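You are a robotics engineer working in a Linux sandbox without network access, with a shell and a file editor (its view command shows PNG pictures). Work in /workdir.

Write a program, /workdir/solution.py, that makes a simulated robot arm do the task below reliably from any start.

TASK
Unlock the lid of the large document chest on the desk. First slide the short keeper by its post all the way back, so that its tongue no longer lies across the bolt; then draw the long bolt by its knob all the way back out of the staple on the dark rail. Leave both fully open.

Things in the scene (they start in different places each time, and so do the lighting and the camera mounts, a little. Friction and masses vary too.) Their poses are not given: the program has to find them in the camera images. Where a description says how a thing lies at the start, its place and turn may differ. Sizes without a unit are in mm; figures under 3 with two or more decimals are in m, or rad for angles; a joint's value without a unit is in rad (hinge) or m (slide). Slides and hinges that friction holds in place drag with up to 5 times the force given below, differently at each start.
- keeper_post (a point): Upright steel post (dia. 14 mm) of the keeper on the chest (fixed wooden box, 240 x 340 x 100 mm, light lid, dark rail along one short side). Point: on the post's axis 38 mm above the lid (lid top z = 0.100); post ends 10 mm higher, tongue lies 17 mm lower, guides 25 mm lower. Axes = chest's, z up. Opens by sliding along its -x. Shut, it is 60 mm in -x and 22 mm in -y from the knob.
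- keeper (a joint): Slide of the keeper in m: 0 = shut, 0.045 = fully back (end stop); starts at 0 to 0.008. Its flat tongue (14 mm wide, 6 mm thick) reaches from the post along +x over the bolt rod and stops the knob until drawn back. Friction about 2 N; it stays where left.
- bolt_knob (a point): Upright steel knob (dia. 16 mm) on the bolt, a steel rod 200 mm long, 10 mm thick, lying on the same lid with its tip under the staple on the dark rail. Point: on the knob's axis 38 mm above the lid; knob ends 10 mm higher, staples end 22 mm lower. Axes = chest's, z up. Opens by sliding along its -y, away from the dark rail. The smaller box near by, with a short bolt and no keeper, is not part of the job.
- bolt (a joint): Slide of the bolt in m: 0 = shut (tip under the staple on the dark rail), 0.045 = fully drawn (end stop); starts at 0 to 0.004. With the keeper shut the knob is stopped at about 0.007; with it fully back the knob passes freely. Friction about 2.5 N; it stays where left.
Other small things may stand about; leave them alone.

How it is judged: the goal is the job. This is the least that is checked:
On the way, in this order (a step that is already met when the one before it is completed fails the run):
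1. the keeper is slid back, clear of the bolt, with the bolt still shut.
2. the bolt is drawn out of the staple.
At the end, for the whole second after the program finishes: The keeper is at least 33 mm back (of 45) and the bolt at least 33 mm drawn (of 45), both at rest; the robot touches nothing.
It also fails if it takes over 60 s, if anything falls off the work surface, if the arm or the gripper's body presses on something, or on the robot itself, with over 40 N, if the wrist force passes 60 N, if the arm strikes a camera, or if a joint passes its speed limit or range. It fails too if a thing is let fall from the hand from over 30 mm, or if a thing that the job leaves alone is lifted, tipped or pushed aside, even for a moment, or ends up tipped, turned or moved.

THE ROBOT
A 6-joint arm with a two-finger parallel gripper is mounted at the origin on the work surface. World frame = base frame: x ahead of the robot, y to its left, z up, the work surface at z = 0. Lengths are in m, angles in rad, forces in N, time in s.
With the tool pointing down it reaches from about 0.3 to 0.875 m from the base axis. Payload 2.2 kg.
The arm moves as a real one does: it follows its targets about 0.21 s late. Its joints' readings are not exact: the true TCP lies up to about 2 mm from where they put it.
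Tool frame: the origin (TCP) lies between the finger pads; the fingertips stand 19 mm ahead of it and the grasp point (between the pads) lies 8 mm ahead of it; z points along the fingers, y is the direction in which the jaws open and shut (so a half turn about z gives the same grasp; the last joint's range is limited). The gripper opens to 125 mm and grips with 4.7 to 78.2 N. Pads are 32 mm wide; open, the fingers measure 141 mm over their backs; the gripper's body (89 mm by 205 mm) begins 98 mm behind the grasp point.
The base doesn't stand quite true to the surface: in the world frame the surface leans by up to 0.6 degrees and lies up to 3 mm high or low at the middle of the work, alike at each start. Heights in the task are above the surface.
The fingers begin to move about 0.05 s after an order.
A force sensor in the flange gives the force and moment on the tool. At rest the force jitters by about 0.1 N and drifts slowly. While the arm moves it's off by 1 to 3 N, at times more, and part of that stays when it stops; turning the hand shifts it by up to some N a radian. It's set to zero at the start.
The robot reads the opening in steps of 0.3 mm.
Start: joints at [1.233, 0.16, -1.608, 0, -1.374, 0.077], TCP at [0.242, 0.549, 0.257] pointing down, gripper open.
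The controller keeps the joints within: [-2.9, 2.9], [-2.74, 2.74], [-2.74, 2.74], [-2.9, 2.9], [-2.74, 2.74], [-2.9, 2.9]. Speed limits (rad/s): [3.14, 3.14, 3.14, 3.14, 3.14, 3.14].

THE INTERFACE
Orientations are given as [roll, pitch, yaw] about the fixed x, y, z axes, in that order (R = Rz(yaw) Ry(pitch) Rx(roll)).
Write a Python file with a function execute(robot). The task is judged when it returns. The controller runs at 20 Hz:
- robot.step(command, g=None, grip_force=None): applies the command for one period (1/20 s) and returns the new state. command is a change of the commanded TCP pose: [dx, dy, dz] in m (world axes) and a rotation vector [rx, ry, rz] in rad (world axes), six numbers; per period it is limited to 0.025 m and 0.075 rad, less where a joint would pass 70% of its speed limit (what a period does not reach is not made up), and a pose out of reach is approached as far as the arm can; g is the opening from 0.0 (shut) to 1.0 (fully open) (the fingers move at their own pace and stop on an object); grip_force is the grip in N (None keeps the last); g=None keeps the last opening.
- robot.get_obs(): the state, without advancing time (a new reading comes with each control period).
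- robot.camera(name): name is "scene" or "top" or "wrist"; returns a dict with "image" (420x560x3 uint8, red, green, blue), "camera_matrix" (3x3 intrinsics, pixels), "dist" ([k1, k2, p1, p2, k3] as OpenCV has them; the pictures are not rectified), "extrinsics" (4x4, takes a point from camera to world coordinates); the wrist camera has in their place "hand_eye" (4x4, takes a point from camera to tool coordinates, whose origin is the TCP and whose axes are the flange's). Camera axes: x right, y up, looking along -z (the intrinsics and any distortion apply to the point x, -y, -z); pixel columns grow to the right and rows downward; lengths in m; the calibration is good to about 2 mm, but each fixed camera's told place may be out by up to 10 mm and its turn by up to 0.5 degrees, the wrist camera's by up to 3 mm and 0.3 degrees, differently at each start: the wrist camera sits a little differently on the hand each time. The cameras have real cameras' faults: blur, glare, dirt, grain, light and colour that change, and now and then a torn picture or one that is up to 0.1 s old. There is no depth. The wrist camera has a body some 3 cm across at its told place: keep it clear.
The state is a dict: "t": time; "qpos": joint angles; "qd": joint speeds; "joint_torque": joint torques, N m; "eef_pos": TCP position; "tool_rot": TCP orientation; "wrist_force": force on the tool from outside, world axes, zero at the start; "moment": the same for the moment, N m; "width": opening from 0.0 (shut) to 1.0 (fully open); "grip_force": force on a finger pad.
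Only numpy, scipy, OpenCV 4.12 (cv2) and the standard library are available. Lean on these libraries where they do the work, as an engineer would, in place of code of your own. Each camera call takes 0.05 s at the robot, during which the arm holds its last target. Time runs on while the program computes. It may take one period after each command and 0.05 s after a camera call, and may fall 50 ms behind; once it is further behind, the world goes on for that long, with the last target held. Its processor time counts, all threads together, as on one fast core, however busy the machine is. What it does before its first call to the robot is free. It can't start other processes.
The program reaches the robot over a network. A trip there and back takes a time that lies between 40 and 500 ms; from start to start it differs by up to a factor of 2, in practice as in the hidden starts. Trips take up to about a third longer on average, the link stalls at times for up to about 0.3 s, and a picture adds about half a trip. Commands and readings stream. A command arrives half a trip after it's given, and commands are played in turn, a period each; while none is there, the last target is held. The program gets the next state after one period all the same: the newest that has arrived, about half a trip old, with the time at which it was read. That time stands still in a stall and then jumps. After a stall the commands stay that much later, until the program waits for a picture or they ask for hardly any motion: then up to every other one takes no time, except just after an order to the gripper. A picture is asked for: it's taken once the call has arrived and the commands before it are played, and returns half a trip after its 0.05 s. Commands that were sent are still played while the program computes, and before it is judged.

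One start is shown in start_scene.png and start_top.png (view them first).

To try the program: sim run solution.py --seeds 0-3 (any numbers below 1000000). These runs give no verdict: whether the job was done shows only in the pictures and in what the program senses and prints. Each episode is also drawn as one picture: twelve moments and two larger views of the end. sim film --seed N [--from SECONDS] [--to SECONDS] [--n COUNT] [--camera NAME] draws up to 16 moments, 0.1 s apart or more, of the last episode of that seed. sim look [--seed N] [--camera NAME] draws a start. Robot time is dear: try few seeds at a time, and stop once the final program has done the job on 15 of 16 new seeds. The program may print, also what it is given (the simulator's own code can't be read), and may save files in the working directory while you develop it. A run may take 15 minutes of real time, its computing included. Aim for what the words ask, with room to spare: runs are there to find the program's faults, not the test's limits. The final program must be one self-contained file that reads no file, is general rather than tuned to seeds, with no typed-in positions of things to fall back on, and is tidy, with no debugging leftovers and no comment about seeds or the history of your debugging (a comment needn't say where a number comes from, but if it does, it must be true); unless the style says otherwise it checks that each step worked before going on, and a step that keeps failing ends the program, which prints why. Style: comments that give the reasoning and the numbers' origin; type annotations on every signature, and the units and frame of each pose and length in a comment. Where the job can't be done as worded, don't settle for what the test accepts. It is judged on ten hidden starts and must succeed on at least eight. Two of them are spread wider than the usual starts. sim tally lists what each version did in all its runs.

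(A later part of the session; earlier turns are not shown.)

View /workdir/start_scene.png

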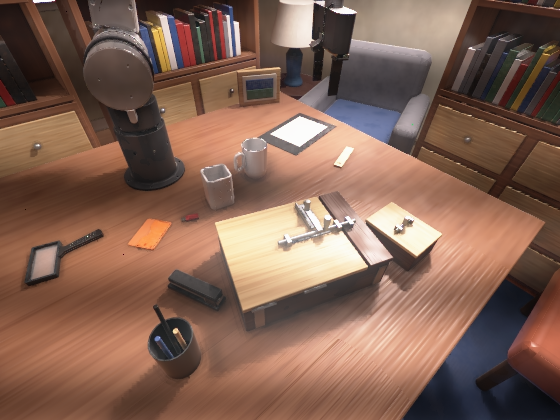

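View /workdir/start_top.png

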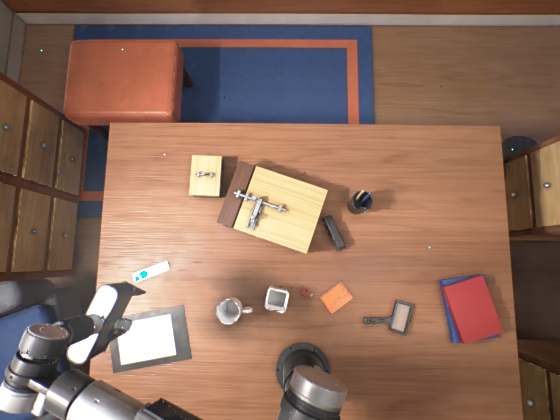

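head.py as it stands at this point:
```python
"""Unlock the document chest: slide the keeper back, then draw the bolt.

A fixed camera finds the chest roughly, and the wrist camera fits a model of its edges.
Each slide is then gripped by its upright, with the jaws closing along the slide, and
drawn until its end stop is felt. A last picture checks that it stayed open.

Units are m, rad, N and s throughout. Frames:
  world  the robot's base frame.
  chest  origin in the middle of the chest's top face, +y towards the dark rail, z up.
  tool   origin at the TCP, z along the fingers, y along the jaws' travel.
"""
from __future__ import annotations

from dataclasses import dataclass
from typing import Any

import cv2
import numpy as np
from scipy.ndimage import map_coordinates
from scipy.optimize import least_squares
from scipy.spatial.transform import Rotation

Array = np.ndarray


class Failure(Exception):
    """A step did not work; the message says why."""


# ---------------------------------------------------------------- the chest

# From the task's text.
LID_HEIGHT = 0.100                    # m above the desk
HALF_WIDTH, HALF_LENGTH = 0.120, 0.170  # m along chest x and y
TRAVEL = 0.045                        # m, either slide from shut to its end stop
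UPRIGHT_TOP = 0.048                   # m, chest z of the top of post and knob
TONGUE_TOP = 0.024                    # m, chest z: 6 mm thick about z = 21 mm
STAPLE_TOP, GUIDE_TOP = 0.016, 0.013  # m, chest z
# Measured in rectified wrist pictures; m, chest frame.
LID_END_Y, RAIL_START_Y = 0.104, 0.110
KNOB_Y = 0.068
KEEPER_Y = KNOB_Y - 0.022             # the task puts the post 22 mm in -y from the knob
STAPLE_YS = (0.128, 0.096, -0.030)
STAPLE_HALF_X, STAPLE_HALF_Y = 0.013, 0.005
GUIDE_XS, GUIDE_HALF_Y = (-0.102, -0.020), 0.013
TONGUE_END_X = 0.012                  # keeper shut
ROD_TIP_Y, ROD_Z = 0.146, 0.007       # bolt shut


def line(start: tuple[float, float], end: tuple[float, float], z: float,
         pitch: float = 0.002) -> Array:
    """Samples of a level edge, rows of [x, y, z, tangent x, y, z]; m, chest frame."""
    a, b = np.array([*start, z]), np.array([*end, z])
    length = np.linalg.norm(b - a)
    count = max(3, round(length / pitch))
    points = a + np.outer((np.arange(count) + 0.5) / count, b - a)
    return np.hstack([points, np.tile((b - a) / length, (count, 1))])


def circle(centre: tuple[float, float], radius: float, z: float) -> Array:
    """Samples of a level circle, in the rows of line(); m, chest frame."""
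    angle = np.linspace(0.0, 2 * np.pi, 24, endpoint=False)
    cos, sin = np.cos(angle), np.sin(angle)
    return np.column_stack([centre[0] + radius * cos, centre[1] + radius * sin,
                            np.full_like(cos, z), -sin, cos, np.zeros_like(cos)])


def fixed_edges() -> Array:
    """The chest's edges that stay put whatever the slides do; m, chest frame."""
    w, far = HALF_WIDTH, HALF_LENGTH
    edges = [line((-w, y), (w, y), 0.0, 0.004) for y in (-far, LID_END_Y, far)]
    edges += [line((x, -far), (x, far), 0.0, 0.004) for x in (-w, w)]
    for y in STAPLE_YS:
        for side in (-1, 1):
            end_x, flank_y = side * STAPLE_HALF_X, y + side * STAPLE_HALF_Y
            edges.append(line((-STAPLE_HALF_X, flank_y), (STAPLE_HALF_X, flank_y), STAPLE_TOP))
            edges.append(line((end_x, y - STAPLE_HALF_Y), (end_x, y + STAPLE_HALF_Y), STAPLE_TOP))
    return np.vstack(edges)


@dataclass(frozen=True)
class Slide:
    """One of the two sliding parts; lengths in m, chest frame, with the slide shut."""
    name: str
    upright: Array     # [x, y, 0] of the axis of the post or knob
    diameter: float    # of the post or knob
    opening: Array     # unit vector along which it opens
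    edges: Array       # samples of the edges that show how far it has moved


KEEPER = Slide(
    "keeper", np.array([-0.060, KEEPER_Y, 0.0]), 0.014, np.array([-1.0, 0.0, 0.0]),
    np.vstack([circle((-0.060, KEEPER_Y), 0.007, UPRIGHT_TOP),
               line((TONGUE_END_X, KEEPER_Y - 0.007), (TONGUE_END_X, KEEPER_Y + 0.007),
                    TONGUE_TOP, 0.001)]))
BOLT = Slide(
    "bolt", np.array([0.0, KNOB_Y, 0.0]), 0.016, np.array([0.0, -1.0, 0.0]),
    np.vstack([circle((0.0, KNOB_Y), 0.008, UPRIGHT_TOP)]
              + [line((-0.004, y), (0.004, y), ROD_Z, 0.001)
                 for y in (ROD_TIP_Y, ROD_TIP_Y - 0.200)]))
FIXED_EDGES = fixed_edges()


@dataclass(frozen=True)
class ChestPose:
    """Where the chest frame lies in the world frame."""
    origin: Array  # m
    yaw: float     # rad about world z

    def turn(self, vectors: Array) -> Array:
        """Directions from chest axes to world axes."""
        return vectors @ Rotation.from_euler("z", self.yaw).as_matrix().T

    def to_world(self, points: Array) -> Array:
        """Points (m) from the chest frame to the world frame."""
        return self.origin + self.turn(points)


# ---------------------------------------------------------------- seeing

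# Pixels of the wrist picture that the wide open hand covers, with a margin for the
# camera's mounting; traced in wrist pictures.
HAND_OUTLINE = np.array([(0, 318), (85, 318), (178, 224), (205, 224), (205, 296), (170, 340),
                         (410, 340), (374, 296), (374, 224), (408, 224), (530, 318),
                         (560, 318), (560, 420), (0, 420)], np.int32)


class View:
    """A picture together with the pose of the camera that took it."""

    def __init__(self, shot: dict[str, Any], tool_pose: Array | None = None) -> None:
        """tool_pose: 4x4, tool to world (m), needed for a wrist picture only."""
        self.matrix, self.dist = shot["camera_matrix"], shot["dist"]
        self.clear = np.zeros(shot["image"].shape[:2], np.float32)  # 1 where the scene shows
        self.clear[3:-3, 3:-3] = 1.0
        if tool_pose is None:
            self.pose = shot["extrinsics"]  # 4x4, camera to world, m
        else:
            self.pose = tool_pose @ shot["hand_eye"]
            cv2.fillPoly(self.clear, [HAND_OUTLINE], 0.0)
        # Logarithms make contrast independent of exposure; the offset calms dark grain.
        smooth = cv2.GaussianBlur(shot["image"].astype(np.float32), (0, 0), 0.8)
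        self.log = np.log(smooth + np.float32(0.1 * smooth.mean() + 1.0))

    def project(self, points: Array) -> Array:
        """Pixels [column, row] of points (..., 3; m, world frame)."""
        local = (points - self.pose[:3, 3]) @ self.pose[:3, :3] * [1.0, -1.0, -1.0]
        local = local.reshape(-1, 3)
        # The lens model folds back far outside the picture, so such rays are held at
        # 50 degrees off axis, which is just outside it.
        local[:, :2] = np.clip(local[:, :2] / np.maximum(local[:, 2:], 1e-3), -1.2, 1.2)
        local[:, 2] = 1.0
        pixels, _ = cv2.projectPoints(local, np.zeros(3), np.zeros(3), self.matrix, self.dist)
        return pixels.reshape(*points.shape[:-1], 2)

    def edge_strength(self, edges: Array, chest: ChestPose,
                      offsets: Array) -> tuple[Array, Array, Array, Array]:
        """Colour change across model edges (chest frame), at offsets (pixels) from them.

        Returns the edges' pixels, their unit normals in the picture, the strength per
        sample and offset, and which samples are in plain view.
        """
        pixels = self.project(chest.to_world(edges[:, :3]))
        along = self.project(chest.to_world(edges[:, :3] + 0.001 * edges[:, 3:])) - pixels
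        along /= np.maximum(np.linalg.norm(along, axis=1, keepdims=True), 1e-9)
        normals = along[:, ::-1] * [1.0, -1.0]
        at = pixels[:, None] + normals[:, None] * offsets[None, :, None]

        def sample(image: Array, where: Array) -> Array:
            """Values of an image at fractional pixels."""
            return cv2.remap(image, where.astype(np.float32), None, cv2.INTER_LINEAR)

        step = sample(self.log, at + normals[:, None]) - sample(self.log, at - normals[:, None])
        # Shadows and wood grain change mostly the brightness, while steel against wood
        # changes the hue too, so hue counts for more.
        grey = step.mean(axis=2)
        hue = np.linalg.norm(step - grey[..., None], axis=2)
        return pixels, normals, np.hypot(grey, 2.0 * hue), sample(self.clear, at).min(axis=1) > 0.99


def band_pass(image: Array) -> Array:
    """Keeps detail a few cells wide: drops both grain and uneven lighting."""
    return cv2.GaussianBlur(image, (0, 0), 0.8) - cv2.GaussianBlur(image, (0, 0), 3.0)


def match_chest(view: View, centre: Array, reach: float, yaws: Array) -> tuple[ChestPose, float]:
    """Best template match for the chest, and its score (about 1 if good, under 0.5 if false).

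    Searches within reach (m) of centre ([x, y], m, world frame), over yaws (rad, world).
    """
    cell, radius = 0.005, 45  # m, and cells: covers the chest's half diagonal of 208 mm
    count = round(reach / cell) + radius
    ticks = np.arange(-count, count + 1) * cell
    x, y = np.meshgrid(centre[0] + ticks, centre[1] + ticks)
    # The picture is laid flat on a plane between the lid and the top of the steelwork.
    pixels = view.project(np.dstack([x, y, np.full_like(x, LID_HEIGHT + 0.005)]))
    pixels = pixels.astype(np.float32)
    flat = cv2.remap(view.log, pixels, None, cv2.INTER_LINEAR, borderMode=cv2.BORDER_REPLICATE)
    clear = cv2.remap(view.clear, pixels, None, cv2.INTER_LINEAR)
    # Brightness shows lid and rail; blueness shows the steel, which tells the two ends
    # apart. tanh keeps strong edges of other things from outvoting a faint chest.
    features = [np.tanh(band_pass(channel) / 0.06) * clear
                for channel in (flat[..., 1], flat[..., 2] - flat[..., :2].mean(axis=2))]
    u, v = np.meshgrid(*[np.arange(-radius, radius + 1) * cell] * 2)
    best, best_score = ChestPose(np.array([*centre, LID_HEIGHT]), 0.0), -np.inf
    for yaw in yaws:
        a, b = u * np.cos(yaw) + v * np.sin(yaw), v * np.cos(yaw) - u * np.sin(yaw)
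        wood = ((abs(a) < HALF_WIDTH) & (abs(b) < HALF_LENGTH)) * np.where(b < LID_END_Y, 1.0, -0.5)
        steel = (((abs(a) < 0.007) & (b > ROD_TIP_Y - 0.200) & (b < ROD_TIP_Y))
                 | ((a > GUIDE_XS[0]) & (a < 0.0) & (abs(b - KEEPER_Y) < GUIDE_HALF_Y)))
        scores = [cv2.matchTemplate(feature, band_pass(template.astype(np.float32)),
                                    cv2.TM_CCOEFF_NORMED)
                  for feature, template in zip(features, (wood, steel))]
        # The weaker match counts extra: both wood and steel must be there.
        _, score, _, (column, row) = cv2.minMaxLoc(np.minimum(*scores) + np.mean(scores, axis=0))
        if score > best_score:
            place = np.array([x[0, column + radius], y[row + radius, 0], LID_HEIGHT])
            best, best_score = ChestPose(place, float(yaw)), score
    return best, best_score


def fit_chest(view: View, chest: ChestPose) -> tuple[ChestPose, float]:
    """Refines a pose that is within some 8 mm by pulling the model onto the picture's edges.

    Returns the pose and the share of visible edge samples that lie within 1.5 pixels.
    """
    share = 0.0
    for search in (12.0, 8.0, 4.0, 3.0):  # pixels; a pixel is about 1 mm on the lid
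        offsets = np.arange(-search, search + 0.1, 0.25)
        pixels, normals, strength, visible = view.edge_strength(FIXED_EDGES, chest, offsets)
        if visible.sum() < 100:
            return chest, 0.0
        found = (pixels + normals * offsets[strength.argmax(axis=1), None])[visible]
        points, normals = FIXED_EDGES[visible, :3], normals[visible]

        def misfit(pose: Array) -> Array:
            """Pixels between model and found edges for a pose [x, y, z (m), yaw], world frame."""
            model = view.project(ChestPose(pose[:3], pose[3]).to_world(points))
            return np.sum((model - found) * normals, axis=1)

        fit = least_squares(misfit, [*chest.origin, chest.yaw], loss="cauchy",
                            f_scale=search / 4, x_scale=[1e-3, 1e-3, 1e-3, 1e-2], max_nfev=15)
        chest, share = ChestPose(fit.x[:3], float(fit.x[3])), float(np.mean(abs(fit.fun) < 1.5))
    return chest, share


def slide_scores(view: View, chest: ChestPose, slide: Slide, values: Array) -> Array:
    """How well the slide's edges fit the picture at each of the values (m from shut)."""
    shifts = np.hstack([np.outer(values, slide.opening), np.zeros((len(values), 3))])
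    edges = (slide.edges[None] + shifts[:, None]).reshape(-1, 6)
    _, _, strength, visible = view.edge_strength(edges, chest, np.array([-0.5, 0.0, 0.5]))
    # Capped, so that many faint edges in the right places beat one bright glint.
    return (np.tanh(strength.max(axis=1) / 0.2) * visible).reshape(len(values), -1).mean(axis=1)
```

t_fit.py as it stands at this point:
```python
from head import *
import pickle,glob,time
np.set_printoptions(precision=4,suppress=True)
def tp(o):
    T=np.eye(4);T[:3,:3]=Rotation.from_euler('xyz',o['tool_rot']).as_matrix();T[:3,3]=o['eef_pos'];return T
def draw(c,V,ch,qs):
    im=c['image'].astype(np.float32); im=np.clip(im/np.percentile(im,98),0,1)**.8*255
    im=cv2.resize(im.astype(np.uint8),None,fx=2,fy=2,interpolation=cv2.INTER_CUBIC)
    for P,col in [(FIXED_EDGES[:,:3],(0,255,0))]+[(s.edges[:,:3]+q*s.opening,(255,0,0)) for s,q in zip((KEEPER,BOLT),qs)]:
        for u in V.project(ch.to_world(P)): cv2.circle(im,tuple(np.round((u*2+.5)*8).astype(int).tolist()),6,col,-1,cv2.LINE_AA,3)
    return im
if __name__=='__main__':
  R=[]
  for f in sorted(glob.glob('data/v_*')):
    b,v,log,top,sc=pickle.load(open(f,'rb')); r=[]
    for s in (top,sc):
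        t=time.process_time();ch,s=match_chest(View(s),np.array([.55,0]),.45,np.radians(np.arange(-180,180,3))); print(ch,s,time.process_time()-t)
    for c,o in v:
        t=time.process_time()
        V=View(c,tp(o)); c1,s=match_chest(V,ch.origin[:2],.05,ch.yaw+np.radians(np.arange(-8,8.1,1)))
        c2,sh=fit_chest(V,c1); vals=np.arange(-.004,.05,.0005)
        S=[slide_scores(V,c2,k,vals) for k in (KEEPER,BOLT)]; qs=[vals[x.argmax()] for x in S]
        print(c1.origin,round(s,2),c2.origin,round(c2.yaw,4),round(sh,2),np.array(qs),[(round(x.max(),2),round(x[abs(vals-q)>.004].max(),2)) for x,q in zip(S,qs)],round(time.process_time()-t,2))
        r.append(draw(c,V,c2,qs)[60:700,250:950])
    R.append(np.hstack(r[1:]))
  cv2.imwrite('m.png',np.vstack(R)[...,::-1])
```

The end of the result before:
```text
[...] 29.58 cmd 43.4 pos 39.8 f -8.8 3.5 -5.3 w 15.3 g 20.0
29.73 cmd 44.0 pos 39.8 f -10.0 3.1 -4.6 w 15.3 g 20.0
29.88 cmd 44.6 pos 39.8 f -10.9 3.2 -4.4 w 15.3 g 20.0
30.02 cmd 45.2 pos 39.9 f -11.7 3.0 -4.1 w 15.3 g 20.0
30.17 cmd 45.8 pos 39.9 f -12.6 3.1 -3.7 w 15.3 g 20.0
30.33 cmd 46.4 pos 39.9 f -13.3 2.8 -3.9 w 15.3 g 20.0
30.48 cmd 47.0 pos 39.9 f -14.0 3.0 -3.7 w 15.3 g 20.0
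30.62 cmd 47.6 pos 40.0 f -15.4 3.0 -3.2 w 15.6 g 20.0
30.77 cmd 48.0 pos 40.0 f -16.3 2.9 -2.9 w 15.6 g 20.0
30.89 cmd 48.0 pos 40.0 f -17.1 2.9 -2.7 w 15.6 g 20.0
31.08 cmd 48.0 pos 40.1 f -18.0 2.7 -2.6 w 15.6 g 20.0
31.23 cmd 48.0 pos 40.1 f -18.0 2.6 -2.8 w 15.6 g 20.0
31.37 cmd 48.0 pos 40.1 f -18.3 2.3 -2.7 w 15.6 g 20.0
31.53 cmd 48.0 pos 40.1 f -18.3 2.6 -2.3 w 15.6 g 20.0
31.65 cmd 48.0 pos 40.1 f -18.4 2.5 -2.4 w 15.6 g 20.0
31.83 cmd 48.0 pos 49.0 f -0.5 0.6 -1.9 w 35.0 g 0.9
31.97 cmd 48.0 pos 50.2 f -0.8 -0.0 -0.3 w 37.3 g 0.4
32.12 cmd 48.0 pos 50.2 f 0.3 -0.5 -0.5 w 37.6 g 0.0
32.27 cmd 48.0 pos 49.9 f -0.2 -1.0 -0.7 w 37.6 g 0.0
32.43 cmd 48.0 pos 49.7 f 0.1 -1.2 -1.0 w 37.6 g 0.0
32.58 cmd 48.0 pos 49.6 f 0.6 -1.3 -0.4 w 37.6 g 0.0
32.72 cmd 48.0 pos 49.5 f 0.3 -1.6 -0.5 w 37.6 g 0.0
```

```bash
cd /workdir; python3 - <<'E'
s=open('head.py').read()
s=s.replace("from scipy.ndimage import map_coordinates\n","")
s=s.replace("STAPLE_TOP, GUIDE_TOP = 0.016, 0.013  # m, chest z","STAPLE_TOP = 0.016                    # m, chest z")
s=s.replace("LID_END_Y, RAIL_START_Y = 0.104, 0.110","LID_END_Y = 0.104                     # where the light lid ends, short of the rail")
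s=s.replace("GUIDE_XS, GUIDE_HALF_Y = (-0.102, -0.020), 0.013","GUIDE_END_X, GUIDE_HALF_Y = -0.102, 0.013").replace("GUIDE_XS[0]","GUIDE_END_X")
s=s.replace("""    opening: Array     # unit vector along which it opens
""","""    opening: Array     # unit vector along which it opens
    start_max: float   # how far open it may be at the start
""").replace("np.array([-1.0, 0.0, 0.0]),\n","np.array([-1.0, 0.0, 0.0]), 0.008,\n").replace("np.array([0.0, -1.0, 0.0]),\n","np.array([0.0, -1.0, 0.0]), 0.004,\n")
s=s.replace("""    Returns the pose and the share of visible edge samples that lie within 1.5 pixels.
    \"\"\"
    share = 0.0
""","""    Returns the pose and the share of edge samples that agree with it.
    \"\"\"
""")
s=s.replace("""        chest, share = ChestPose(fit.x[:3], float(fit.x[3])), float(np.mean(abs(fit.fun) < 1.5))
    return chest, share
""","""        chest = ChestPose(fit.x[:3], float(fit.x[3]))
    # A sample agrees if the strongest edge within 8 pixels is within 1.5: one in five by chance.
    offsets = np.arange(-8.0, 8.1, 0.25)
    _, _, strength, visible = view.edge_strength(FIXED_EDGES, chest, offsets)
    agrees = abs(offsets[strength.argmax(axis=1)]) <= 1.5
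    return chest, float(np.sum(agrees & visible) / max(visible.sum(), 100))
""")
open('head.py','w').write(s)
E
cat > tail.py <<'E'


# ---------------------------------------------------------------- moving

PERIOD = 0.05       # s
FULL_WIDTH = 0.125  # m, jaws wide open
FINGERTIP = 0.019   # m ahead of the TCP
# Twice the worst drag of a slide (12.5 N) is what it takes to prise the two jaws apart
# at half this grip, so it holds with room to spare.
GRIP_FORCE = 20.0   # N
PATIENCE = 60       # periods: lag, a slow trip and a stall add up to about a third of this


def pointing_down(yaw: float) -> Rotation:
    """Tool orientation (world frame) with the fingers down and tool x at yaw (rad)."""
    return Rotation.from_euler("xyz", [np.pi, 0.0, yaw])


class Arm:
    """Keeps account of the commanded pose, since the robot takes only changes to it."""

    def __init__(self, robot: Any) -> None:
        self.robot = robot
        self.state = robot.get_obs()
        self.jaws = FULL_WIDTH                      # commanded opening, m
        self.target = self.position.copy()          # commanded TCP, m, world frame
        self.target_rotation = self.rotation        # commanded orientation, world frame
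        self.yaw = float(self.state["tool_rot"][2])  # commanded, rad, world frame, unwrapped

    @property
    def position(self) -> Array:
        """Measured TCP; m, world frame."""
        return np.asarray(self.state["eef_pos"])

    @property
    def rotation(self) -> Rotation:
        """Measured tool orientation; world frame."""
        return Rotation.from_euler("xyz", self.state["tool_rot"])

    @property
    def force(self) -> Array:
        """Force on the tool; N, world axes."""
        return np.asarray(self.state["wrist_force"])

    @property
    def width(self) -> float:
        """Measured opening of the jaws; m."""
        return float(self.state["width"]) * FULL_WIDTH

    def step(self, shift: Array = np.zeros(3), turn: Array = np.zeros(3)) -> None:
        """One period: shifts (m) and turns (rotation vector, rad) the target; world axes."""
        self.state = self.robot.step(np.concatenate([shift, turn]), self.jaws / FULL_WIDTH,
                                     GRIP_FORCE)
        self.target = self.target + shift
        self.target_rotation = Rotation.from_rotvec(turn) * self.target_rotation

    def wait_until(self, done: Callable[[], bool]) -> bool:
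        """Holds still until done() is true of three new readings running; False if it never is."""
        count = 0
        for _ in range(PATIENCE):
            last = self.state["t"]
            self.step()
            if self.state["t"] > last:
                count = count + 1 if done() else 0
            if count == 3:
                return True
        return False

    def glide(self, goal: Array, yaw: float, speed: float) -> None:
        """Streams a smooth, straight move to goal (m, world frame) and yaw (rad, unwrapped).

        speed is the mean in m/s. The peak is pi/2 times the mean, which keeps 0.22 m/s and
        0.8 rad/s inside the controller's 0.5 m/s and 1.5 rad/s.
        """
        start, start_yaw = self.target, self.yaw
        duration = max(np.linalg.norm(goal - start) / speed, abs(yaw - start_yaw) / 0.8, 0.3)
        for phase in np.linspace(0.0, np.pi, int(np.ceil(duration / PERIOD)) + 1)[1:]:
            part = (1.0 - np.cos(phase)) / 2
            self.yaw = start_yaw + part * (yaw - start_yaw)
            turn = pointing_down(self.yaw) * self.target_rotation.inv()
            self.step(start + part * (goal - start) - self.target, turn.as_rotvec())

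    def arrived(self) -> bool:
        """Whether the arm stands still at its target (it rests 1 to 2 mm off by itself)."""
        return bool(np.linalg.norm(self.position - self.target) < 0.004
                    and (self.rotation * self.target_rotation.inv()).magnitude() < 0.02
                    and np.abs(self.state["qd"]).max() < 0.03)

    def move(self, goal: Array, yaw: float, speed: float = 0.22) -> None:
        """Moves through free space, as glide() does, and waits for the arm to get there."""
        for _ in range(2):
            self.glide(goal, yaw, speed)
            if self.wait_until(self.arrived):
                return
            # The controller drops what a period does not reach: go on from where the arm is.
            self.yaw += wrap(self.state["tool_rot"][2] - self.yaw)
            self.target, self.target_rotation = self.position.copy(), self.rotation
        raise Failure(f"the arm does not reach {np.round(goal, 3)}")

    def yaw_for_jaws(self, axis: Array, place: Array) -> float:
        """A yaw (rad, unwrapped) that closes the jaws along axis at place (m); world frame."""
        yaws = np.arctan2(axis[1], axis[0]) + np.pi / 2 + np.pi * np.arange(-3, 3)
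        # With the tool down, the last joint follows the base's swing less the tool's turn.
        swing = np.arctan2(place[1], place[0]) - np.arctan2(self.position[1], self.position[0])
        last_joint = self.state["qpos"][5] + swing - (yaws - self.yaw)
        cost = abs(yaws - self.yaw) + abs(last_joint)
        return float(yaws[np.where(abs(last_joint) < 2.5, cost, np.inf).argmin()])  # range: 2.9

    def wrist_view(self) -> View:
        """A wrist picture. The arm must be at rest, as picture and reading differ in age."""
        shot = self.robot.camera("wrist")
        self.state = self.robot.get_obs()
        tool_pose = np.eye(4)
        tool_pose[:3, :3], tool_pose[:3, 3] = self.rotation.as_matrix(), self.position
        return View(shot, tool_pose)


def wrap(angle: float) -> float:
    """The same angle within +-pi; rad."""
    return float((angle + np.pi) % (2 * np.pi) - np.pi)


# ---------------------------------------------------------------- the job

# TCP places; m, chest frame.
LOOKOUT = np.array([-0.035, 0.045, 0.125])     # shows the whole latch and the lid's edges
HOVER_Z = UPRIGHT_TOP + 0.020 + FINGERTIP      # fingertips 20 mm above post and knob
GRIP_Z = TONGUE_TOP + 0.008 + FINGERTIP        # 8 mm above the tongue, 16 mm down the upright
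JAW_CLEARANCE = 0.016  # m from either pad to the upright; the cameras and arm err by up to 6 mm
SEEN_OPEN = TRAVEL - 0.005  # m; a picture gives a slide's value to within about 2 mm
LAST_START = 44.0      # s; a try takes up to some 14 s, and all must be over by 60 s


def locate_roughly(robot: Any) -> ChestPose:
    """The chest's pose, to within some 30 mm, from whichever fixed camera shows it well."""
    middle, reach = np.array([0.55, 0.0]), 0.45  # m, world frame: the arm's reach over the desk
    found = []
    for name in ("top", "scene", "top", "scene"):
        found.append(match_chest(View(robot.camera(name)), middle, reach,
                                 np.radians(np.arange(-180, 180, 3))))
        chest, score = max(found, key=lambda match: match[1])
        if score > 0.7:
            break
    if score < 0.5:
        raise Failure(f"neither fixed camera shows the chest (best score {score:.2f})")
    return chest


def inspect(arm: Arm, chest: ChestPose, yaw: float) -> tuple[ChestPose, dict[str, float]]:
    """Looks at the latch with the tool at yaw (rad, world frame), given the chest's rough pose.

    Returns the chest's pose and each slide's value (m from shut). Two pictures must agree,
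    which keeps out torn ones.
    """
    arm.jaws = FULL_WIDTH
    arm.move(chest.to_world(LOOKOUT), yaw)
    values = np.arange(-0.002, TRAVEL + 0.003, 0.0005)
    fits: list[tuple[View, ChestPose]] = []
    for _ in range(6):
        view = arm.wrist_view()
        rough, _ = match_chest(view, chest.origin[:2], 0.05,
                               chest.yaw + np.radians(np.arange(-8, 9)))
        pose, share = fit_chest(view, rough)
        # The desk's height and lean, the camera's mount and the arm add up to under 12 mm.
        if share < 0.35 or abs(pose.origin[2] - LID_HEIGHT) > 0.012:
            continue
        for other_view, other in fits:
            if np.linalg.norm(pose.origin - other.origin) < 0.002 and abs(pose.yaw - other.yaw) < 0.01:
                seen = {slide.name: float(values[np.argmax(
                    slide_scores(view, pose, slide, values)
                    + slide_scores(other_view, other, slide, values))]) for slide in (KEEPER, BOLT)}
                return ChestPose((pose.origin + other.origin) / 2, (pose.yaw + other.yaw) / 2), seen
        fits.append((view, pose))
    raise Failure("the wrist camera gives no steady fit of the chest")


def pull_to_stop(arm: Arm, end: Array, direction: Array, idle_force: Array) -> None:
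    """Draws the gripped slide along direction until its end stop is felt.

    end is where the TCP is expected to be then (m); idle_force is the force reading without
    contact (N); all in the world frame. The arm gives about 1 mm for 1.7 N, so at the stop
    the TCP stands while the force climbs, whatever the slide's friction. At the creeping
    speed, a second's delay in the readings adds only some 10 N.
    """
    readings = []  # (m short of the expected end, N of pull)
    while (to_go := (end - arm.target) @ direction) > -0.030:
        arm.step(direction * PERIOD * (0.020 if to_go > 0.008 else 0.006))  # m/s
        short, pull = (end - arm.position) @ direction, (idle_force - arm.force) @ direction
        readings.append((short, pull))
        rise = pull - np.median([force for at, force in readings if at < short + 0.0008][:3])
        # Breaking a slide loose feels the same, so this counts only near the expected end.
        if short < 0.008 and rise > 5.0:
            return
        if np.linalg.norm(arm.force - idle_force) > 30.0:  # friction explains at most 12.5 N
            raise Failure(f"it jams {short * 1000:.0f} mm short of its end stop")
    raise Failure("no end stop is felt")


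def draw(arm: Arm, chest: ChestPose, slide: Slide, yaw: float, open_at_most: float) -> None:
    """Grips a slide that is between shut and open_at_most (m), draws it and lets go.

    The tool is at yaw (rad, world frame). Closing along the slide, a pad pushes the upright
    squarely and the pads' width takes up any error across it. Whatever happens, the hand
    ends up open and above the latch.
    """
    def place(value: float, z: float) -> Array:
        """TCP (m, world frame) over the upright at a slide value and a chest z (both m)."""
        return chest.to_world(slide.upright + value * slide.opening + [0.0, 0.0, z])

    straddle = slide.diameter + open_at_most + 2 * JAW_CLEARANCE
    arm.jaws = straddle
    arm.move(place(open_at_most / 2, HOVER_Z), yaw)
    if not arm.wait_until(lambda: abs(arm.width - straddle) < 0.003):
        raise Failure("the jaws do not follow their orders")
    idle_force = arm.force
    try:
        arm.glide(place(open_at_most / 2, GRIP_Z), yaw, 0.04)
        arm.wait_until(lambda: arm.arrived() or np.linalg.norm(arm.force - idle_force) > 12.0)
        if not arm.arrived() or np.linalg.norm(arm.force - idle_force) > 12.0:
            raise Failure("the fingers meet something on their way down")
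        idle_force = arm.force
        arm.jaws = 0.0
        if not arm.wait_until(lambda: abs(arm.width - slide.diameter) < 0.003
                              and arm.state["grip_force"] > GRIP_FORCE / 2):
            raise Failure(f"the jaws close to {arm.width * 1000:.0f} mm, not on its upright")
        pull_to_stop(arm, place(TRAVEL, GRIP_Z), chest.turn(slide.opening), idle_force)
    finally:
        # The jaws open as the pull eases off, so neither pad can drag the slide back.
        arm.jaws = straddle
        arm.glide(arm.position, yaw, 0.04)
        arm.wait_until(lambda: arm.width > straddle - 0.006)
        arm.glide(np.array([*arm.target[:2], chest.origin[2] + HOVER_Z]), yaw, 0.08)


def open_slide(arm: Arm, chest: ChestPose, slide: Slide) -> tuple[ChestPose, dict[str, float]]:
    """Opens a slide, both felt and seen at its stop; returns what inspect() saw last."""
    open_at_most, problem = slide.start_max, "no time is left"
    for _ in range(3):
        if arm.state["t"] > LAST_START:
            break
        yaw = arm.yaw_for_jaws(chest.turn(slide.opening), chest.to_world(slide.upright))
        try:
            draw(arm, chest, slide, yaw, open_at_most)
            problem = ""
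        except Failure as failure:
            problem = str(failure)
        chest, seen = inspect(arm, chest, yaw)
        if not problem and seen[slide.name] >= SEEN_OPEN:
            return chest, seen
        problem = problem or f"it is seen only {seen[slide.name] * 1000:.0f} mm open"
        print(f"A try at the {slide.name} failed: {problem}.")
        open_at_most = TRAVEL  # it may now be anywhere, so the jaws straddle its whole travel
    raise Failure(f"the {slide.name} is not open: {problem}")


def execute(robot: Any) -> None:
    """Opens the keeper and then the bolt, and leaves the hand clear above the chest."""
    arm = Arm(robot)
    try:
        chest = locate_roughly(robot)
        yaw = arm.yaw_for_jaws(chest.turn(KEEPER.opening), chest.to_world(LOOKOUT))
        chest, _ = inspect(arm, chest, yaw)
        chest, _ = open_slide(arm, chest, KEEPER)
        _, seen = open_slide(arm, chest, BOLT)
        if seen[KEEPER.name] < SEEN_OPEN:
            raise Failure(f"the keeper is now seen only {seen[KEEPER.name] * 1000:.0f} mm open")
        print(f"Unlocked: both end stops felt; keeper seen at {seen[KEEPER.name] * 1000:.1f} mm, "
              f"bolt at {seen[BOLT.name] * 1000:.1f} mm.")
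    except Failure as failure:
        print(f"Stopped: {failure}.")
E
sed -i 's/^from typing import Any/from typing import Any, Callable/' head.py
cat > devtail.py <<'E'


import pickle as _pk
_ex=execute; _ins=inspect; _pull=pull_to_stop; _fit=fit_chest
_L={'shots':[],'log':[],'ins':[],'pull':[]}
class _R:
    def __init__(s,r): s.r=r
    def step(s,*a): o=s.r.step(*a); _L['log'].append((a,o)); return o
    def get_obs(s): return s.r.get_obs()
    def camera(s,n): c=s.r.camera(n); _L['shots'].append((n,c,s.r.get_obs())); return c
def fit_chest(v,c):
    r=_fit(v,c); print('   share %.2f'%r[1],end=''); return r
def inspect(arm,c,y):
    r=_ins(arm,c,y); _L['ins'].append((len(_L['shots']),r[0].origin,r[0].yaw,r[1])); print(' t %.1f'%arm.state['t'],np.round(r[0].origin,4),round(r[0].yaw,3),'q6 %.2f'%arm.state['qpos'][5],{k:round(v*1e3,1) for k,v in r[1].items()}); return r
def pull_to_stop(arm,end,d,f):
    i=len(_L['log']); w=arm.width
    try: _pull(arm,end,d,f)
    finally:
        _L['pull'].append((i,len(_L['log']),end,d,f))
        drag=np.median([(f-o['wrist_force'])@d for a,o in _L['log'][i:]])
        print('   pull t %.1f w %.1f short %.1f drag %.1f F'%(arm.state['t'],w*1e3,(end-arm.position)@d*1e3,drag),np.round(arm.force-f,1))
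def execute(robot):
    try: _ex(_R(robot))
    finally:
        k=int(_L['shots'][0][1]['image'].sum())%100000; print('key',k)
        _pk.dump(_L,open('data/r_%d.pkl'%k,'wb'))
E
cat head.py tail.py > solution.py; cat solution.py devtail.py > dev.py; sim run dev.py --seeds 10-13
```

```text
seed 10: ran (34.13 s, 0.68 s of it while the program computed)
  peaks (forces smoothed over 0.04 s; joint_speed as a share of its limit): {'wrist_N': 22.1, 'joint_speed': 0.21}
  printed:
       share 0.85   share 0.84 t 4.7 [ 0.656  -0.1006  0.0957] -0.658 q6 -0.89 {'keeper': 5.5, 'bolt': 0.0}
       pull t 12.0 w 13.6 short 3.5 drag 8.6 F [ 12.1 -10.1  -7.4]
       share 0.86   share 0.87 t 14.9 [ 0.656  -0.1005  0.0958] -0.659 q6 -0.91 {'keeper': 31.0, 'bolt': 0.5}
    A try at the keeper failed: it is seen only 31 mm open.
       pull t 20.9 w 13.6 short 3.5 drag 8.6 F [10.7 -9.1 -8.2]
       share 0.78   share 0.88 t 23.5 [ 0.6561 -0.1006  0.0956] -0.656 q6 -0.91 {'keeper': 31.5, 'bolt': 0.5}
    A try at the keeper failed: it is seen only 32 mm open.
       pull t 29.8 w 13.6 short 3.5 drag 9.0 F [ 11.  -10.3  -9.1]
       share 0.86   share 0.87 t 32.7 [ 0.6561 -0.1006  0.0958] -0.658 q6 -0.91 {'keeper': 31.5, 'bolt': 0.5}
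    A try at the keeper failed: it is seen only 32 mm open.
    Stopped: the keeper is not open: it is seen only 32 mm open.
    key 99374
seed 11: ran (35.15 s, 0.75 s of it while the program computed)
  peaks (forces smoothed over 0.04 s; joint_speed as a share of its limit): {'wrist_N': 18.79, 'joint_speed': 0.21}
  printed:
       share 0.81   share 0.79 t 4.7 [0.529  0.0267 0.0986] -0.74 q6 -0.61 {'keeper': -0.5, 'bolt': 0.5}
       pull t 11.9 w 13.6 short -0.4 drag 8.5 F [  9.8 -10.5  -2.6]
       share 0.79   share 0.78 t 14.6 [0.529  0.0268 0.0986] -0.74 q6 -0.59 {'keeper': 31.5, 'bolt': 1.0}
    A try at the keeper failed: it is seen only 32 mm open.
       pull t 21.3 w 13.6 short -0.4 drag 7.5 F [ 9.4 -7.8 -6.5]
       share 0.77   share 0.84 t 24.1 [0.5292 0.0267 0.0985] -0.739 q6 -0.59 {'keeper': 31.5, 'bolt': 1.0}
    A try at the keeper failed: it is seen only 32 mm open.
       pull t 30.9 w 13.6 short -0.5 drag 7.6 F [ 9.4 -8.6 -6. ]
       share 0.83   share 0.83 t 33.7 [0.5291 0.0269 0.0986] -0.74 q6 -0.59 {'keeper': 31.5, 'bolt': 1.0}
    A try at the keeper failed: it is seen only 32 mm open.
    Stopped: the keeper is not open: it is seen only 32 mm open.
    key 23471
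seed 12: ran (30.5 s, 0.68 s of it while the program computed)
  peaks (forces smoothed over 0.04 s; joint_speed as a share of its limit): {'wrist_N': 18.24, 'joint_speed': 0.3}
  printed:
       share 0.77   share 0.77 t 3.4 [0.4697 0.2027 0.1023] -0.037 q6 -0.91 {'keeper': 5.0, 'bolt': 3.0}
       pull t 9.9 w 13.6 short 1.3 drag 4.5 F [ 9.5 -3.5  1.6]
       share 0.75   share 0.76 t 12.6 [0.4698 0.2029 0.102 ] -0.037 q6 -0.92 {'keeper': 32.0, 'bolt': 4.0}
    A try at the keeper failed: it is seen only 32 mm open.
       pull t 18.2 w 13.6 short 1.3 drag 4.3 F [  9.2   0.3 -11.7]
       share 0.74   share 0.74 t 20.9 [0.4697 0.2028 0.1021] -0.036 q6 -0.92 {'keeper': 31.5, 'bolt': 4.0}
    A try at the keeper failed: it is seen only 32 mm open.
       pull t 26.4 w 13.6 short 1.3 drag 4.2 F [ 10.3   0.1 -11.8]
       share 0.72   share 0.72 t 29.1 [0.4697 0.2028 0.102 ] -0.037 q6 -0.92 {'keeper': 32.0, 'bolt': 3.5}
    A try at the keeper failed: it is seen only 32 mm open.
    Stopped: the keeper is not open: it is seen only 32 mm open.
    key 34481
seed 13: ran (34.38 s, 0.68 s of it while the program computed)
  peaks (forces smoothed over 0.04 s; joint_speed as a share of its limit): {'wrist_N': 21.52, 'joint_speed': 0.28}
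  printed:
       share 0.69   share 0.69 t 4.2 [0.5758 0.0943 0.101 ] -0.076 q6 -1.19 {'keeper': 4.0, 'bolt': 3.0}
       pull t 11.2 w 13.6 short -1.0 drag 3.1 F [ 8.4 -3.1  1.6]
       share 0.70   share 0.71 t 14.3 [0.5757 0.0944 0.1008] -0.076 q6 -1.16 {'keeper': 32.0, 'bolt': 3.5}
    A try at the keeper failed: it is seen only 32 mm open.
       pull t 20.6 w 13.6 short -0.9 drag 3.0 F [  9.1  -0.9 -15.6]
       share 0.66   share 0.68 t 23.7 [0.5758 0.0943 0.1007] -0.075 q6 -1.16 {'keeper': 32.0, 'bolt': 3.0}
    A try at the keeper failed: it is seen only 32 mm open.
       pull t 30.1 w 13.6 short -0.9 drag 3.7 F [  9.1   1.1 -16.1]
       share 0.63   share 0.67 t 32.9 [0.5759 0.0943 0.1007] -0.075 q6 -1.16 {'keeper': 32.0, 'bolt': 3.5}
    A try at the keeper failed: it is seen only 32 mm open.
    Stopped: the keeper is not open: it is seen only 32 mm open.
    key 55874
seed 10 drawn, picture: /workdir/pics/film_8_10.png
seed 11 drawn, picture: /workdir/pics/film_8_11.png
seed 12 drawn, picture: /workdir/pics/film_8_12.png
seed 13 drawn, picture: /workdir/pics/film_8_13.png
4 run
```

```bash
cd /workdir; cat > show.py <<'E'
from t_fit import *
import sys
R=[]
for k in sys.argv[1:]:
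    L=pickle.load(open(f'data/r_{k}.pkl','rb')); r=[]
    for n,org,yaw,seen in L['ins'][:3]:
        _,c,o=L['shots'][n-1]; V=View(c,tp(o))
        r.append(draw(c,V,ChestPose(org,yaw),[seen['keeper'],seen['bolt']])[150:650,270:900])
    R.append(np.hstack(r))
cv2.imwrite('m.png',np.vstack(R)[...,::-1])
E
python3 show.py 99374 34481 55874
```

View /workdir/m.png

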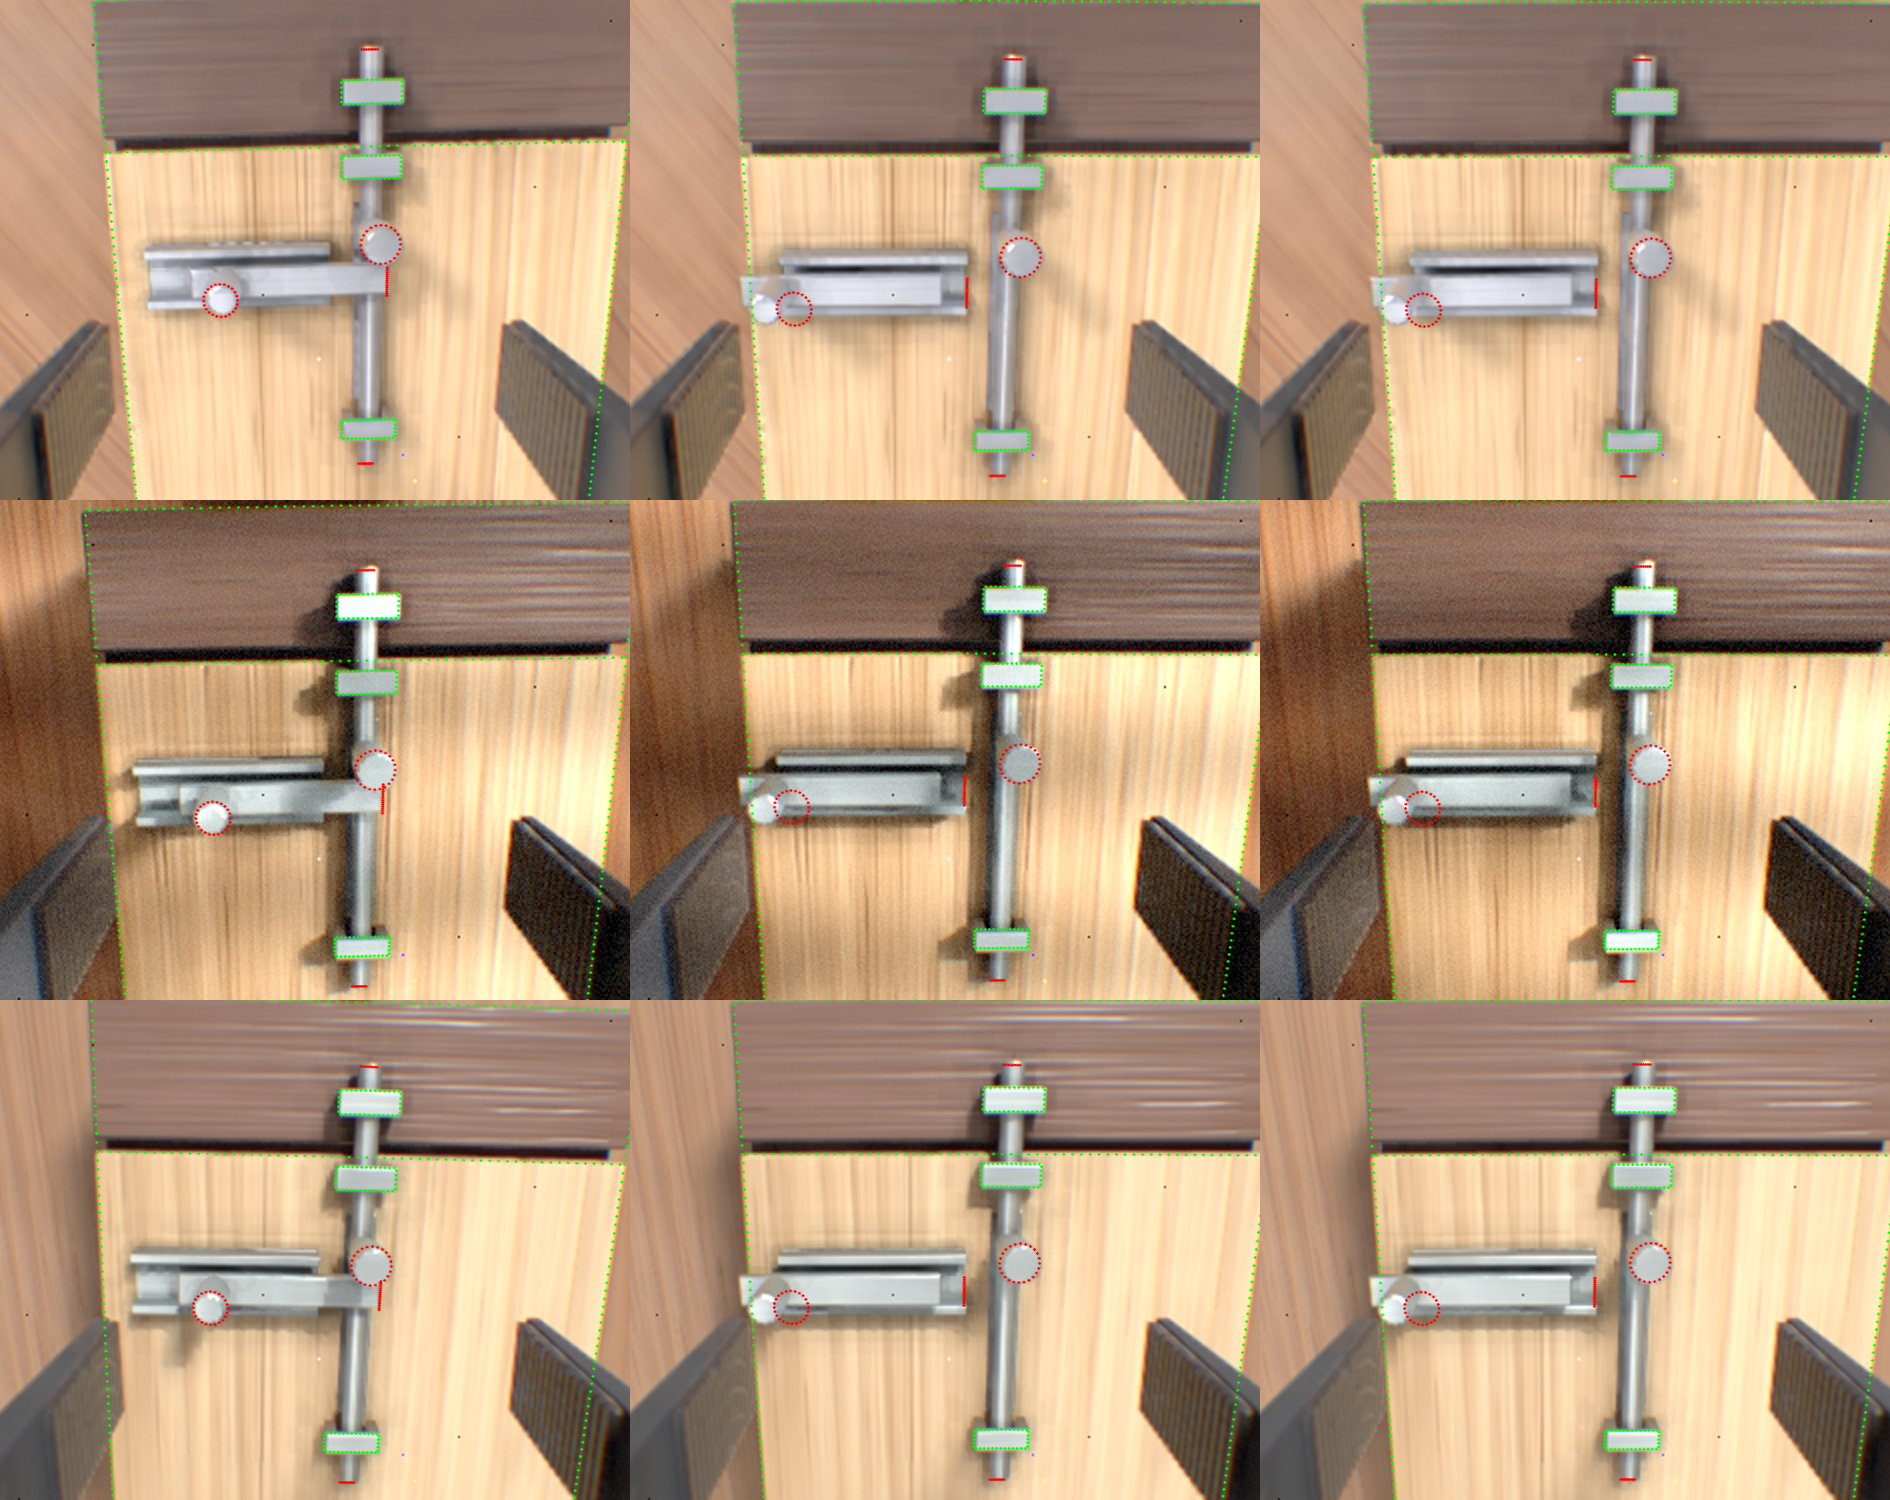

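```bash
cd /workdir; cat > cal.py <<'E'
from t_fit import *
# position of each feature, separately, in mm of slide value
feats={'post':(KEEPER,circle((-.06,KEEPER_Y),.007,.048)),'tend':(KEEPER,line((.012,KEEPER_Y-.007),(.012,KEEPER_Y+.007),.024,.001)),'ttail':(KEEPER,line((-.076,KEEPER_Y-.007),(-.076,KEEPER_Y+.007),.024,.001)),
'knob':(BOLT,circle((0,KNOB_Y),.008,.048)),'tip':(BOLT,line((-.004,.146),(.004,.146),.007,.001)),'tail':(BOLT,line((-.004,-.054),(.004,-.054),.007,.001))}
def rep(c,o,ch,qk,qb):
    V=View(c,tp(o)); V.clear[:]=1; ch,sh=fit_chest(View(c,tp(o)),ch); out={}
    for n,(s,e) in feats.items():
        vals=(qk if s is KEEPER else qb)+np.arange(-.005,.005,.00025)
        sh_=np.hstack([np.outer(vals,s.opening),np.zeros((len(vals),3))])
        st=V.edge_strength((e[None]+sh_[:,None]).reshape(-1,6),ch,np.array([0.]))[2].reshape(len(vals),-1)
        S=np.tanh(st/.3).mean(1); out[n]='%.1f(%.2f)'%(vals[S.argmax()]*1e3,S.max())
    print(out)
for f in glob.glob('data/r_*'):
    L=pickle.load(open(f,'rb'))
    for i,(n,org,yaw,seen) in enumerate(L['ins'][:2]):
        _,c,o=L['shots'][n-1]; rep(c,o,ChestPose(org,yaw),.045 if i else seen['keeper'],seen['bolt'])
m,v,log=pickle.load(open(glob.glob('data/c_*')[0],'rb'))
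for (c,o),q in zip(v,[(.006,0),(.045,0),(.045,.045)]): rep(c,o,ChestPose(np.array([.654,-.035,.1]),.117),*q)
E
python3 cal.py
```

```text
{'post': '5.3(0.59)', 'tend': '4.8(0.86)', 'ttail': '4.3(0.49)', 'knob': '0.3(0.62)', 'tip': '-0.7(0.97)', 'tail': '0.8(0.73)'}
{'post': '43.3(0.69)', 'tend': '42.2(0.65)', 'ttail': '42.0(0.92)', 'knob': '0.8(0.63)', 'tip': '-0.5(0.96)', 'tail': '1.0(0.75)'}
{'post': '0.3(0.45)', 'tend': '-0.2(0.70)', 'ttail': '-0.2(0.42)', 'knob': '0.8(0.49)', 'tip': '0.3(0.93)', 'tail': '1.5(0.71)'}
{'post': '42.5(0.67)', 'tend': '42.5(0.45)', 'ttail': '42.2(0.88)', 'knob': '1.3(0.52)', 'tip': '0.3(0.96)', 'tail': '1.3(0.77)'}
{'post': '6.0(0.83)', 'tend': '5.0(0.76)', 'ttail': '6.0(0.69)', 'knob': '3.8(0.68)', 'tip': '1.8(0.95)', 'tail': '3.5(0.82)'}
{'post': '43.0(0.83)', 'tend': '42.2(0.75)', 'ttail': '43.0(0.99)', 'knob': '4.5(0.72)', 'tip': '2.0(0.97)', 'tail': '4.5(0.89)'}
{'post': '4.8(0.67)', 'tend': '4.0(0.70)', 'ttail': '4.0(0.66)', 'knob': '3.8(0.68)', 'tip': '1.8(0.89)', 'tail': '2.3(0.57)'}
{'post': '43.8(0.75)', 'tend': '43.0(0.58)', 'ttail': '42.2(0.97)', 'knob': '4.0(0.66)', 'tip': '2.0(0.91)', 'tail': '3.3(0.65)'}
{'post': '6.8(0.40)', 'tend': '6.3(0.80)', 'ttail': '5.5(0.30)', 'knob': '1.5(0.64)', 'tip': '-0.5(0.94)', 'tail': '0.3(0.67)'}
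{'post': '44.0(0.76)', 'tend': '41.2(0.64)', 'ttail': '49.0(0.72)', 'knob': '2.3(0.74)', 'tip': '-1.7(0.83)', 'tail': '-1.2(0.66)'}
{'post': '44.3(0.77)', 'tend': '41.2(0.81)', 'ttail': '49.5(0.74)', 'knob': '44.8(0.71)', 'tip': '42.5(1.00)', 'tail': '42.8(0.61)'}
```

```bash
cd /workdir; python3 - <<'E'
s=open('head.py').read()
a=s.index("KEEPER = Slide("); b=s.index("FIXED_EDGES = ")
s=s[:a]+'''KEEPER = Slide(
    "keeper", np.array([-0.060, KEEPER_Y, 0.0]), 0.014, np.array([-1.0, 0.0, 0.0]), 0.008,
    [circle((-0.060, KEEPER_Y), 0.007, UPRIGHT_TOP)]
    + [line((x, KEEPER_Y - 0.007), (x, KEEPER_Y + 0.007), TONGUE_TOP, 0.001) for x in TONGUE_XS])
BOLT = Slide(
    "bolt", np.array([0.0, KNOB_Y, 0.0]), 0.016, np.array([0.0, -1.0, 0.0]), 0.004,
    [circle((0.0, KNOB_Y), 0.008, UPRIGHT_TOP)]
    + [line((-0.004, y), (0.004, y), ROD_Z, 0.001) for y in ROD_YS])
'''+s[b:]
s=s.replace("    edges: Array       # samples of the edges that show how far it has moved","    marks: list[Array]  # samples of each edge that shows how far it has moved")
s=s.replace("TONGUE_END_X = 0.012                  # keeper shut","TONGUE_XS = (-0.075, 0.013)           # the tongue's two ends, keeper shut")
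s=s.replace("ROD_TIP_Y, ROD_Z = 0.146, 0.007       # bolt shut","ROD_YS, ROD_Z = (-0.054, 0.147), 0.007  # the rod's two ends as seen from above, bolt shut")
s=s.replace("(b > ROD_TIP_Y - 0.200) & (b < ROD_TIP_Y)","(b > ROD_YS[0]) & (b < ROD_YS[1])")
a=s.index("    edges = (slide.edges[None]")
s=s[:a]+'''    total = np.zeros(len(values))
    for mark in slide.marks:
        edges = (mark[None] + shifts[:, None]).reshape(-1, 6)
        _, _, strength, visible = view.edge_strength(edges, chest, np.linspace(-1.0, 1.0, 5))
        # Capped, so that a glint counts for little; what the hand hides is given a middling value.
        fit = np.where(visible, np.tanh(strength.max(axis=1) / 0.2), 0.5)
        # A product, so that every mark must fit: one alone also fits the guides or a staple.
        total += np.log(fit.reshape(len(values), -1).mean(axis=1) + 0.01)
    return total
'''
open('head.py','w').write(s)
s=open('tail.py').read()
s=s.replace("LOOKOUT = np.array([-0.035, 0.045, 0.125]) ","LOOKOUT = np.array([-0.050, 0.046, 0.125]) ")
s=s.replace("    arm.move(chest.to_world(LOOKOUT), yaw)\n","    # Standing 15 mm back along tool x lifts the latch clear of the fingers in the picture.\n    arm.move(chest.to_world(LOOKOUT) - pointing_down(yaw).apply([0.015, 0.0, 0.0]), yaw)\n")
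s=s.replace("""# Twice the worst drag of a slide (12.5 N) is what it takes to prise the two jaws apart
# at half this grip, so it holds with room to spare.
GRIP_FORCE = 20.0   # N
""","""# N; above a slide's worst drag (12.5 N), yet light enough for the pads to slip up or across
# the upright before the sideways load grows large.
GRIP_FORCE = 15.0
""")
s=s.replace("""        if np.linalg.norm(arm.force - idle_force) > 30.0:  # friction explains at most 12.5 N
""","""        # Friction explains at most 12.5 N of pull, and the wrist must stay under 60 N.
        if pull > 25.0 or np.linalg.norm(arm.force - idle_force) > 38.0:
""")
open('tail.py','w').write(s)
s=open('t_fit.py').read().replace("s.edges[:,:3]","np.vstack(s.marks)[:,:3]"); open('t_fit.py','w').write(s)
E
cat head.py tail.py > solution.py; cat solution.py devtail.py > dev.py
cat dev.py - > dev2.py <<'E'
_p2=pull_to_stop
def pull_to_stop(arm,end,d,f):
    _p2(arm,end,d,f)
    for k in range(25): arm.step()
    arm.robot.camera('wrist'); print('held',arm.force-f)
    arm.jaws=.05; arm.glide(arm.position,arm.yaw,.04)
    for k in range(25): arm.step()
    arm.robot.camera('wrist')
E
sim run dev2.py --seeds 11
```

```text
seed 11: ran (34.64 s, 0.88 s of it while the program computed)
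  peaks (forces smoothed over 0.04 s; joint_speed as a share of its limit): {'wrist_N': 23.8, 'joint_speed': 0.37}
  printed:
       share 0.83   share 0.82 t 4.6 [0.5286 0.0268 0.0985] -0.741 q6 -0.60 {'keeper': 0.5, 'bolt': 0.5}
       pull t 12.0 w 13.6 short -0.1 drag 8.9 F [ 10.7 -10.4  -3.4]
    held [ 13.52209678 -13.35926327  -6.20430025]
       share 0.83   share 0.80 t 17.9 [0.5287 0.0269 0.0985] -0.741 q6 -0.58 {'keeper': 43.0, 'bolt': 2.0}
       pull t 27.2 w 15.6 short 1.7 drag 12.0 F [11.5 13.9 -8. ]
    held [14.13381987 16.26311215 -9.83857105]
       share 0.74   share 0.78 t 33.2 [0.5266 0.0288 0.0993] -0.739 q6 1.03 {'keeper': 42.5, 'bolt': 43.5}
    Unlocked: both end stops felt; keeper seen at 42.5 mm, bolt at 43.5 mm.
    key 23471
seed 11 drawn, picture: /workdir/pics/film_9_11.png
1 run
```

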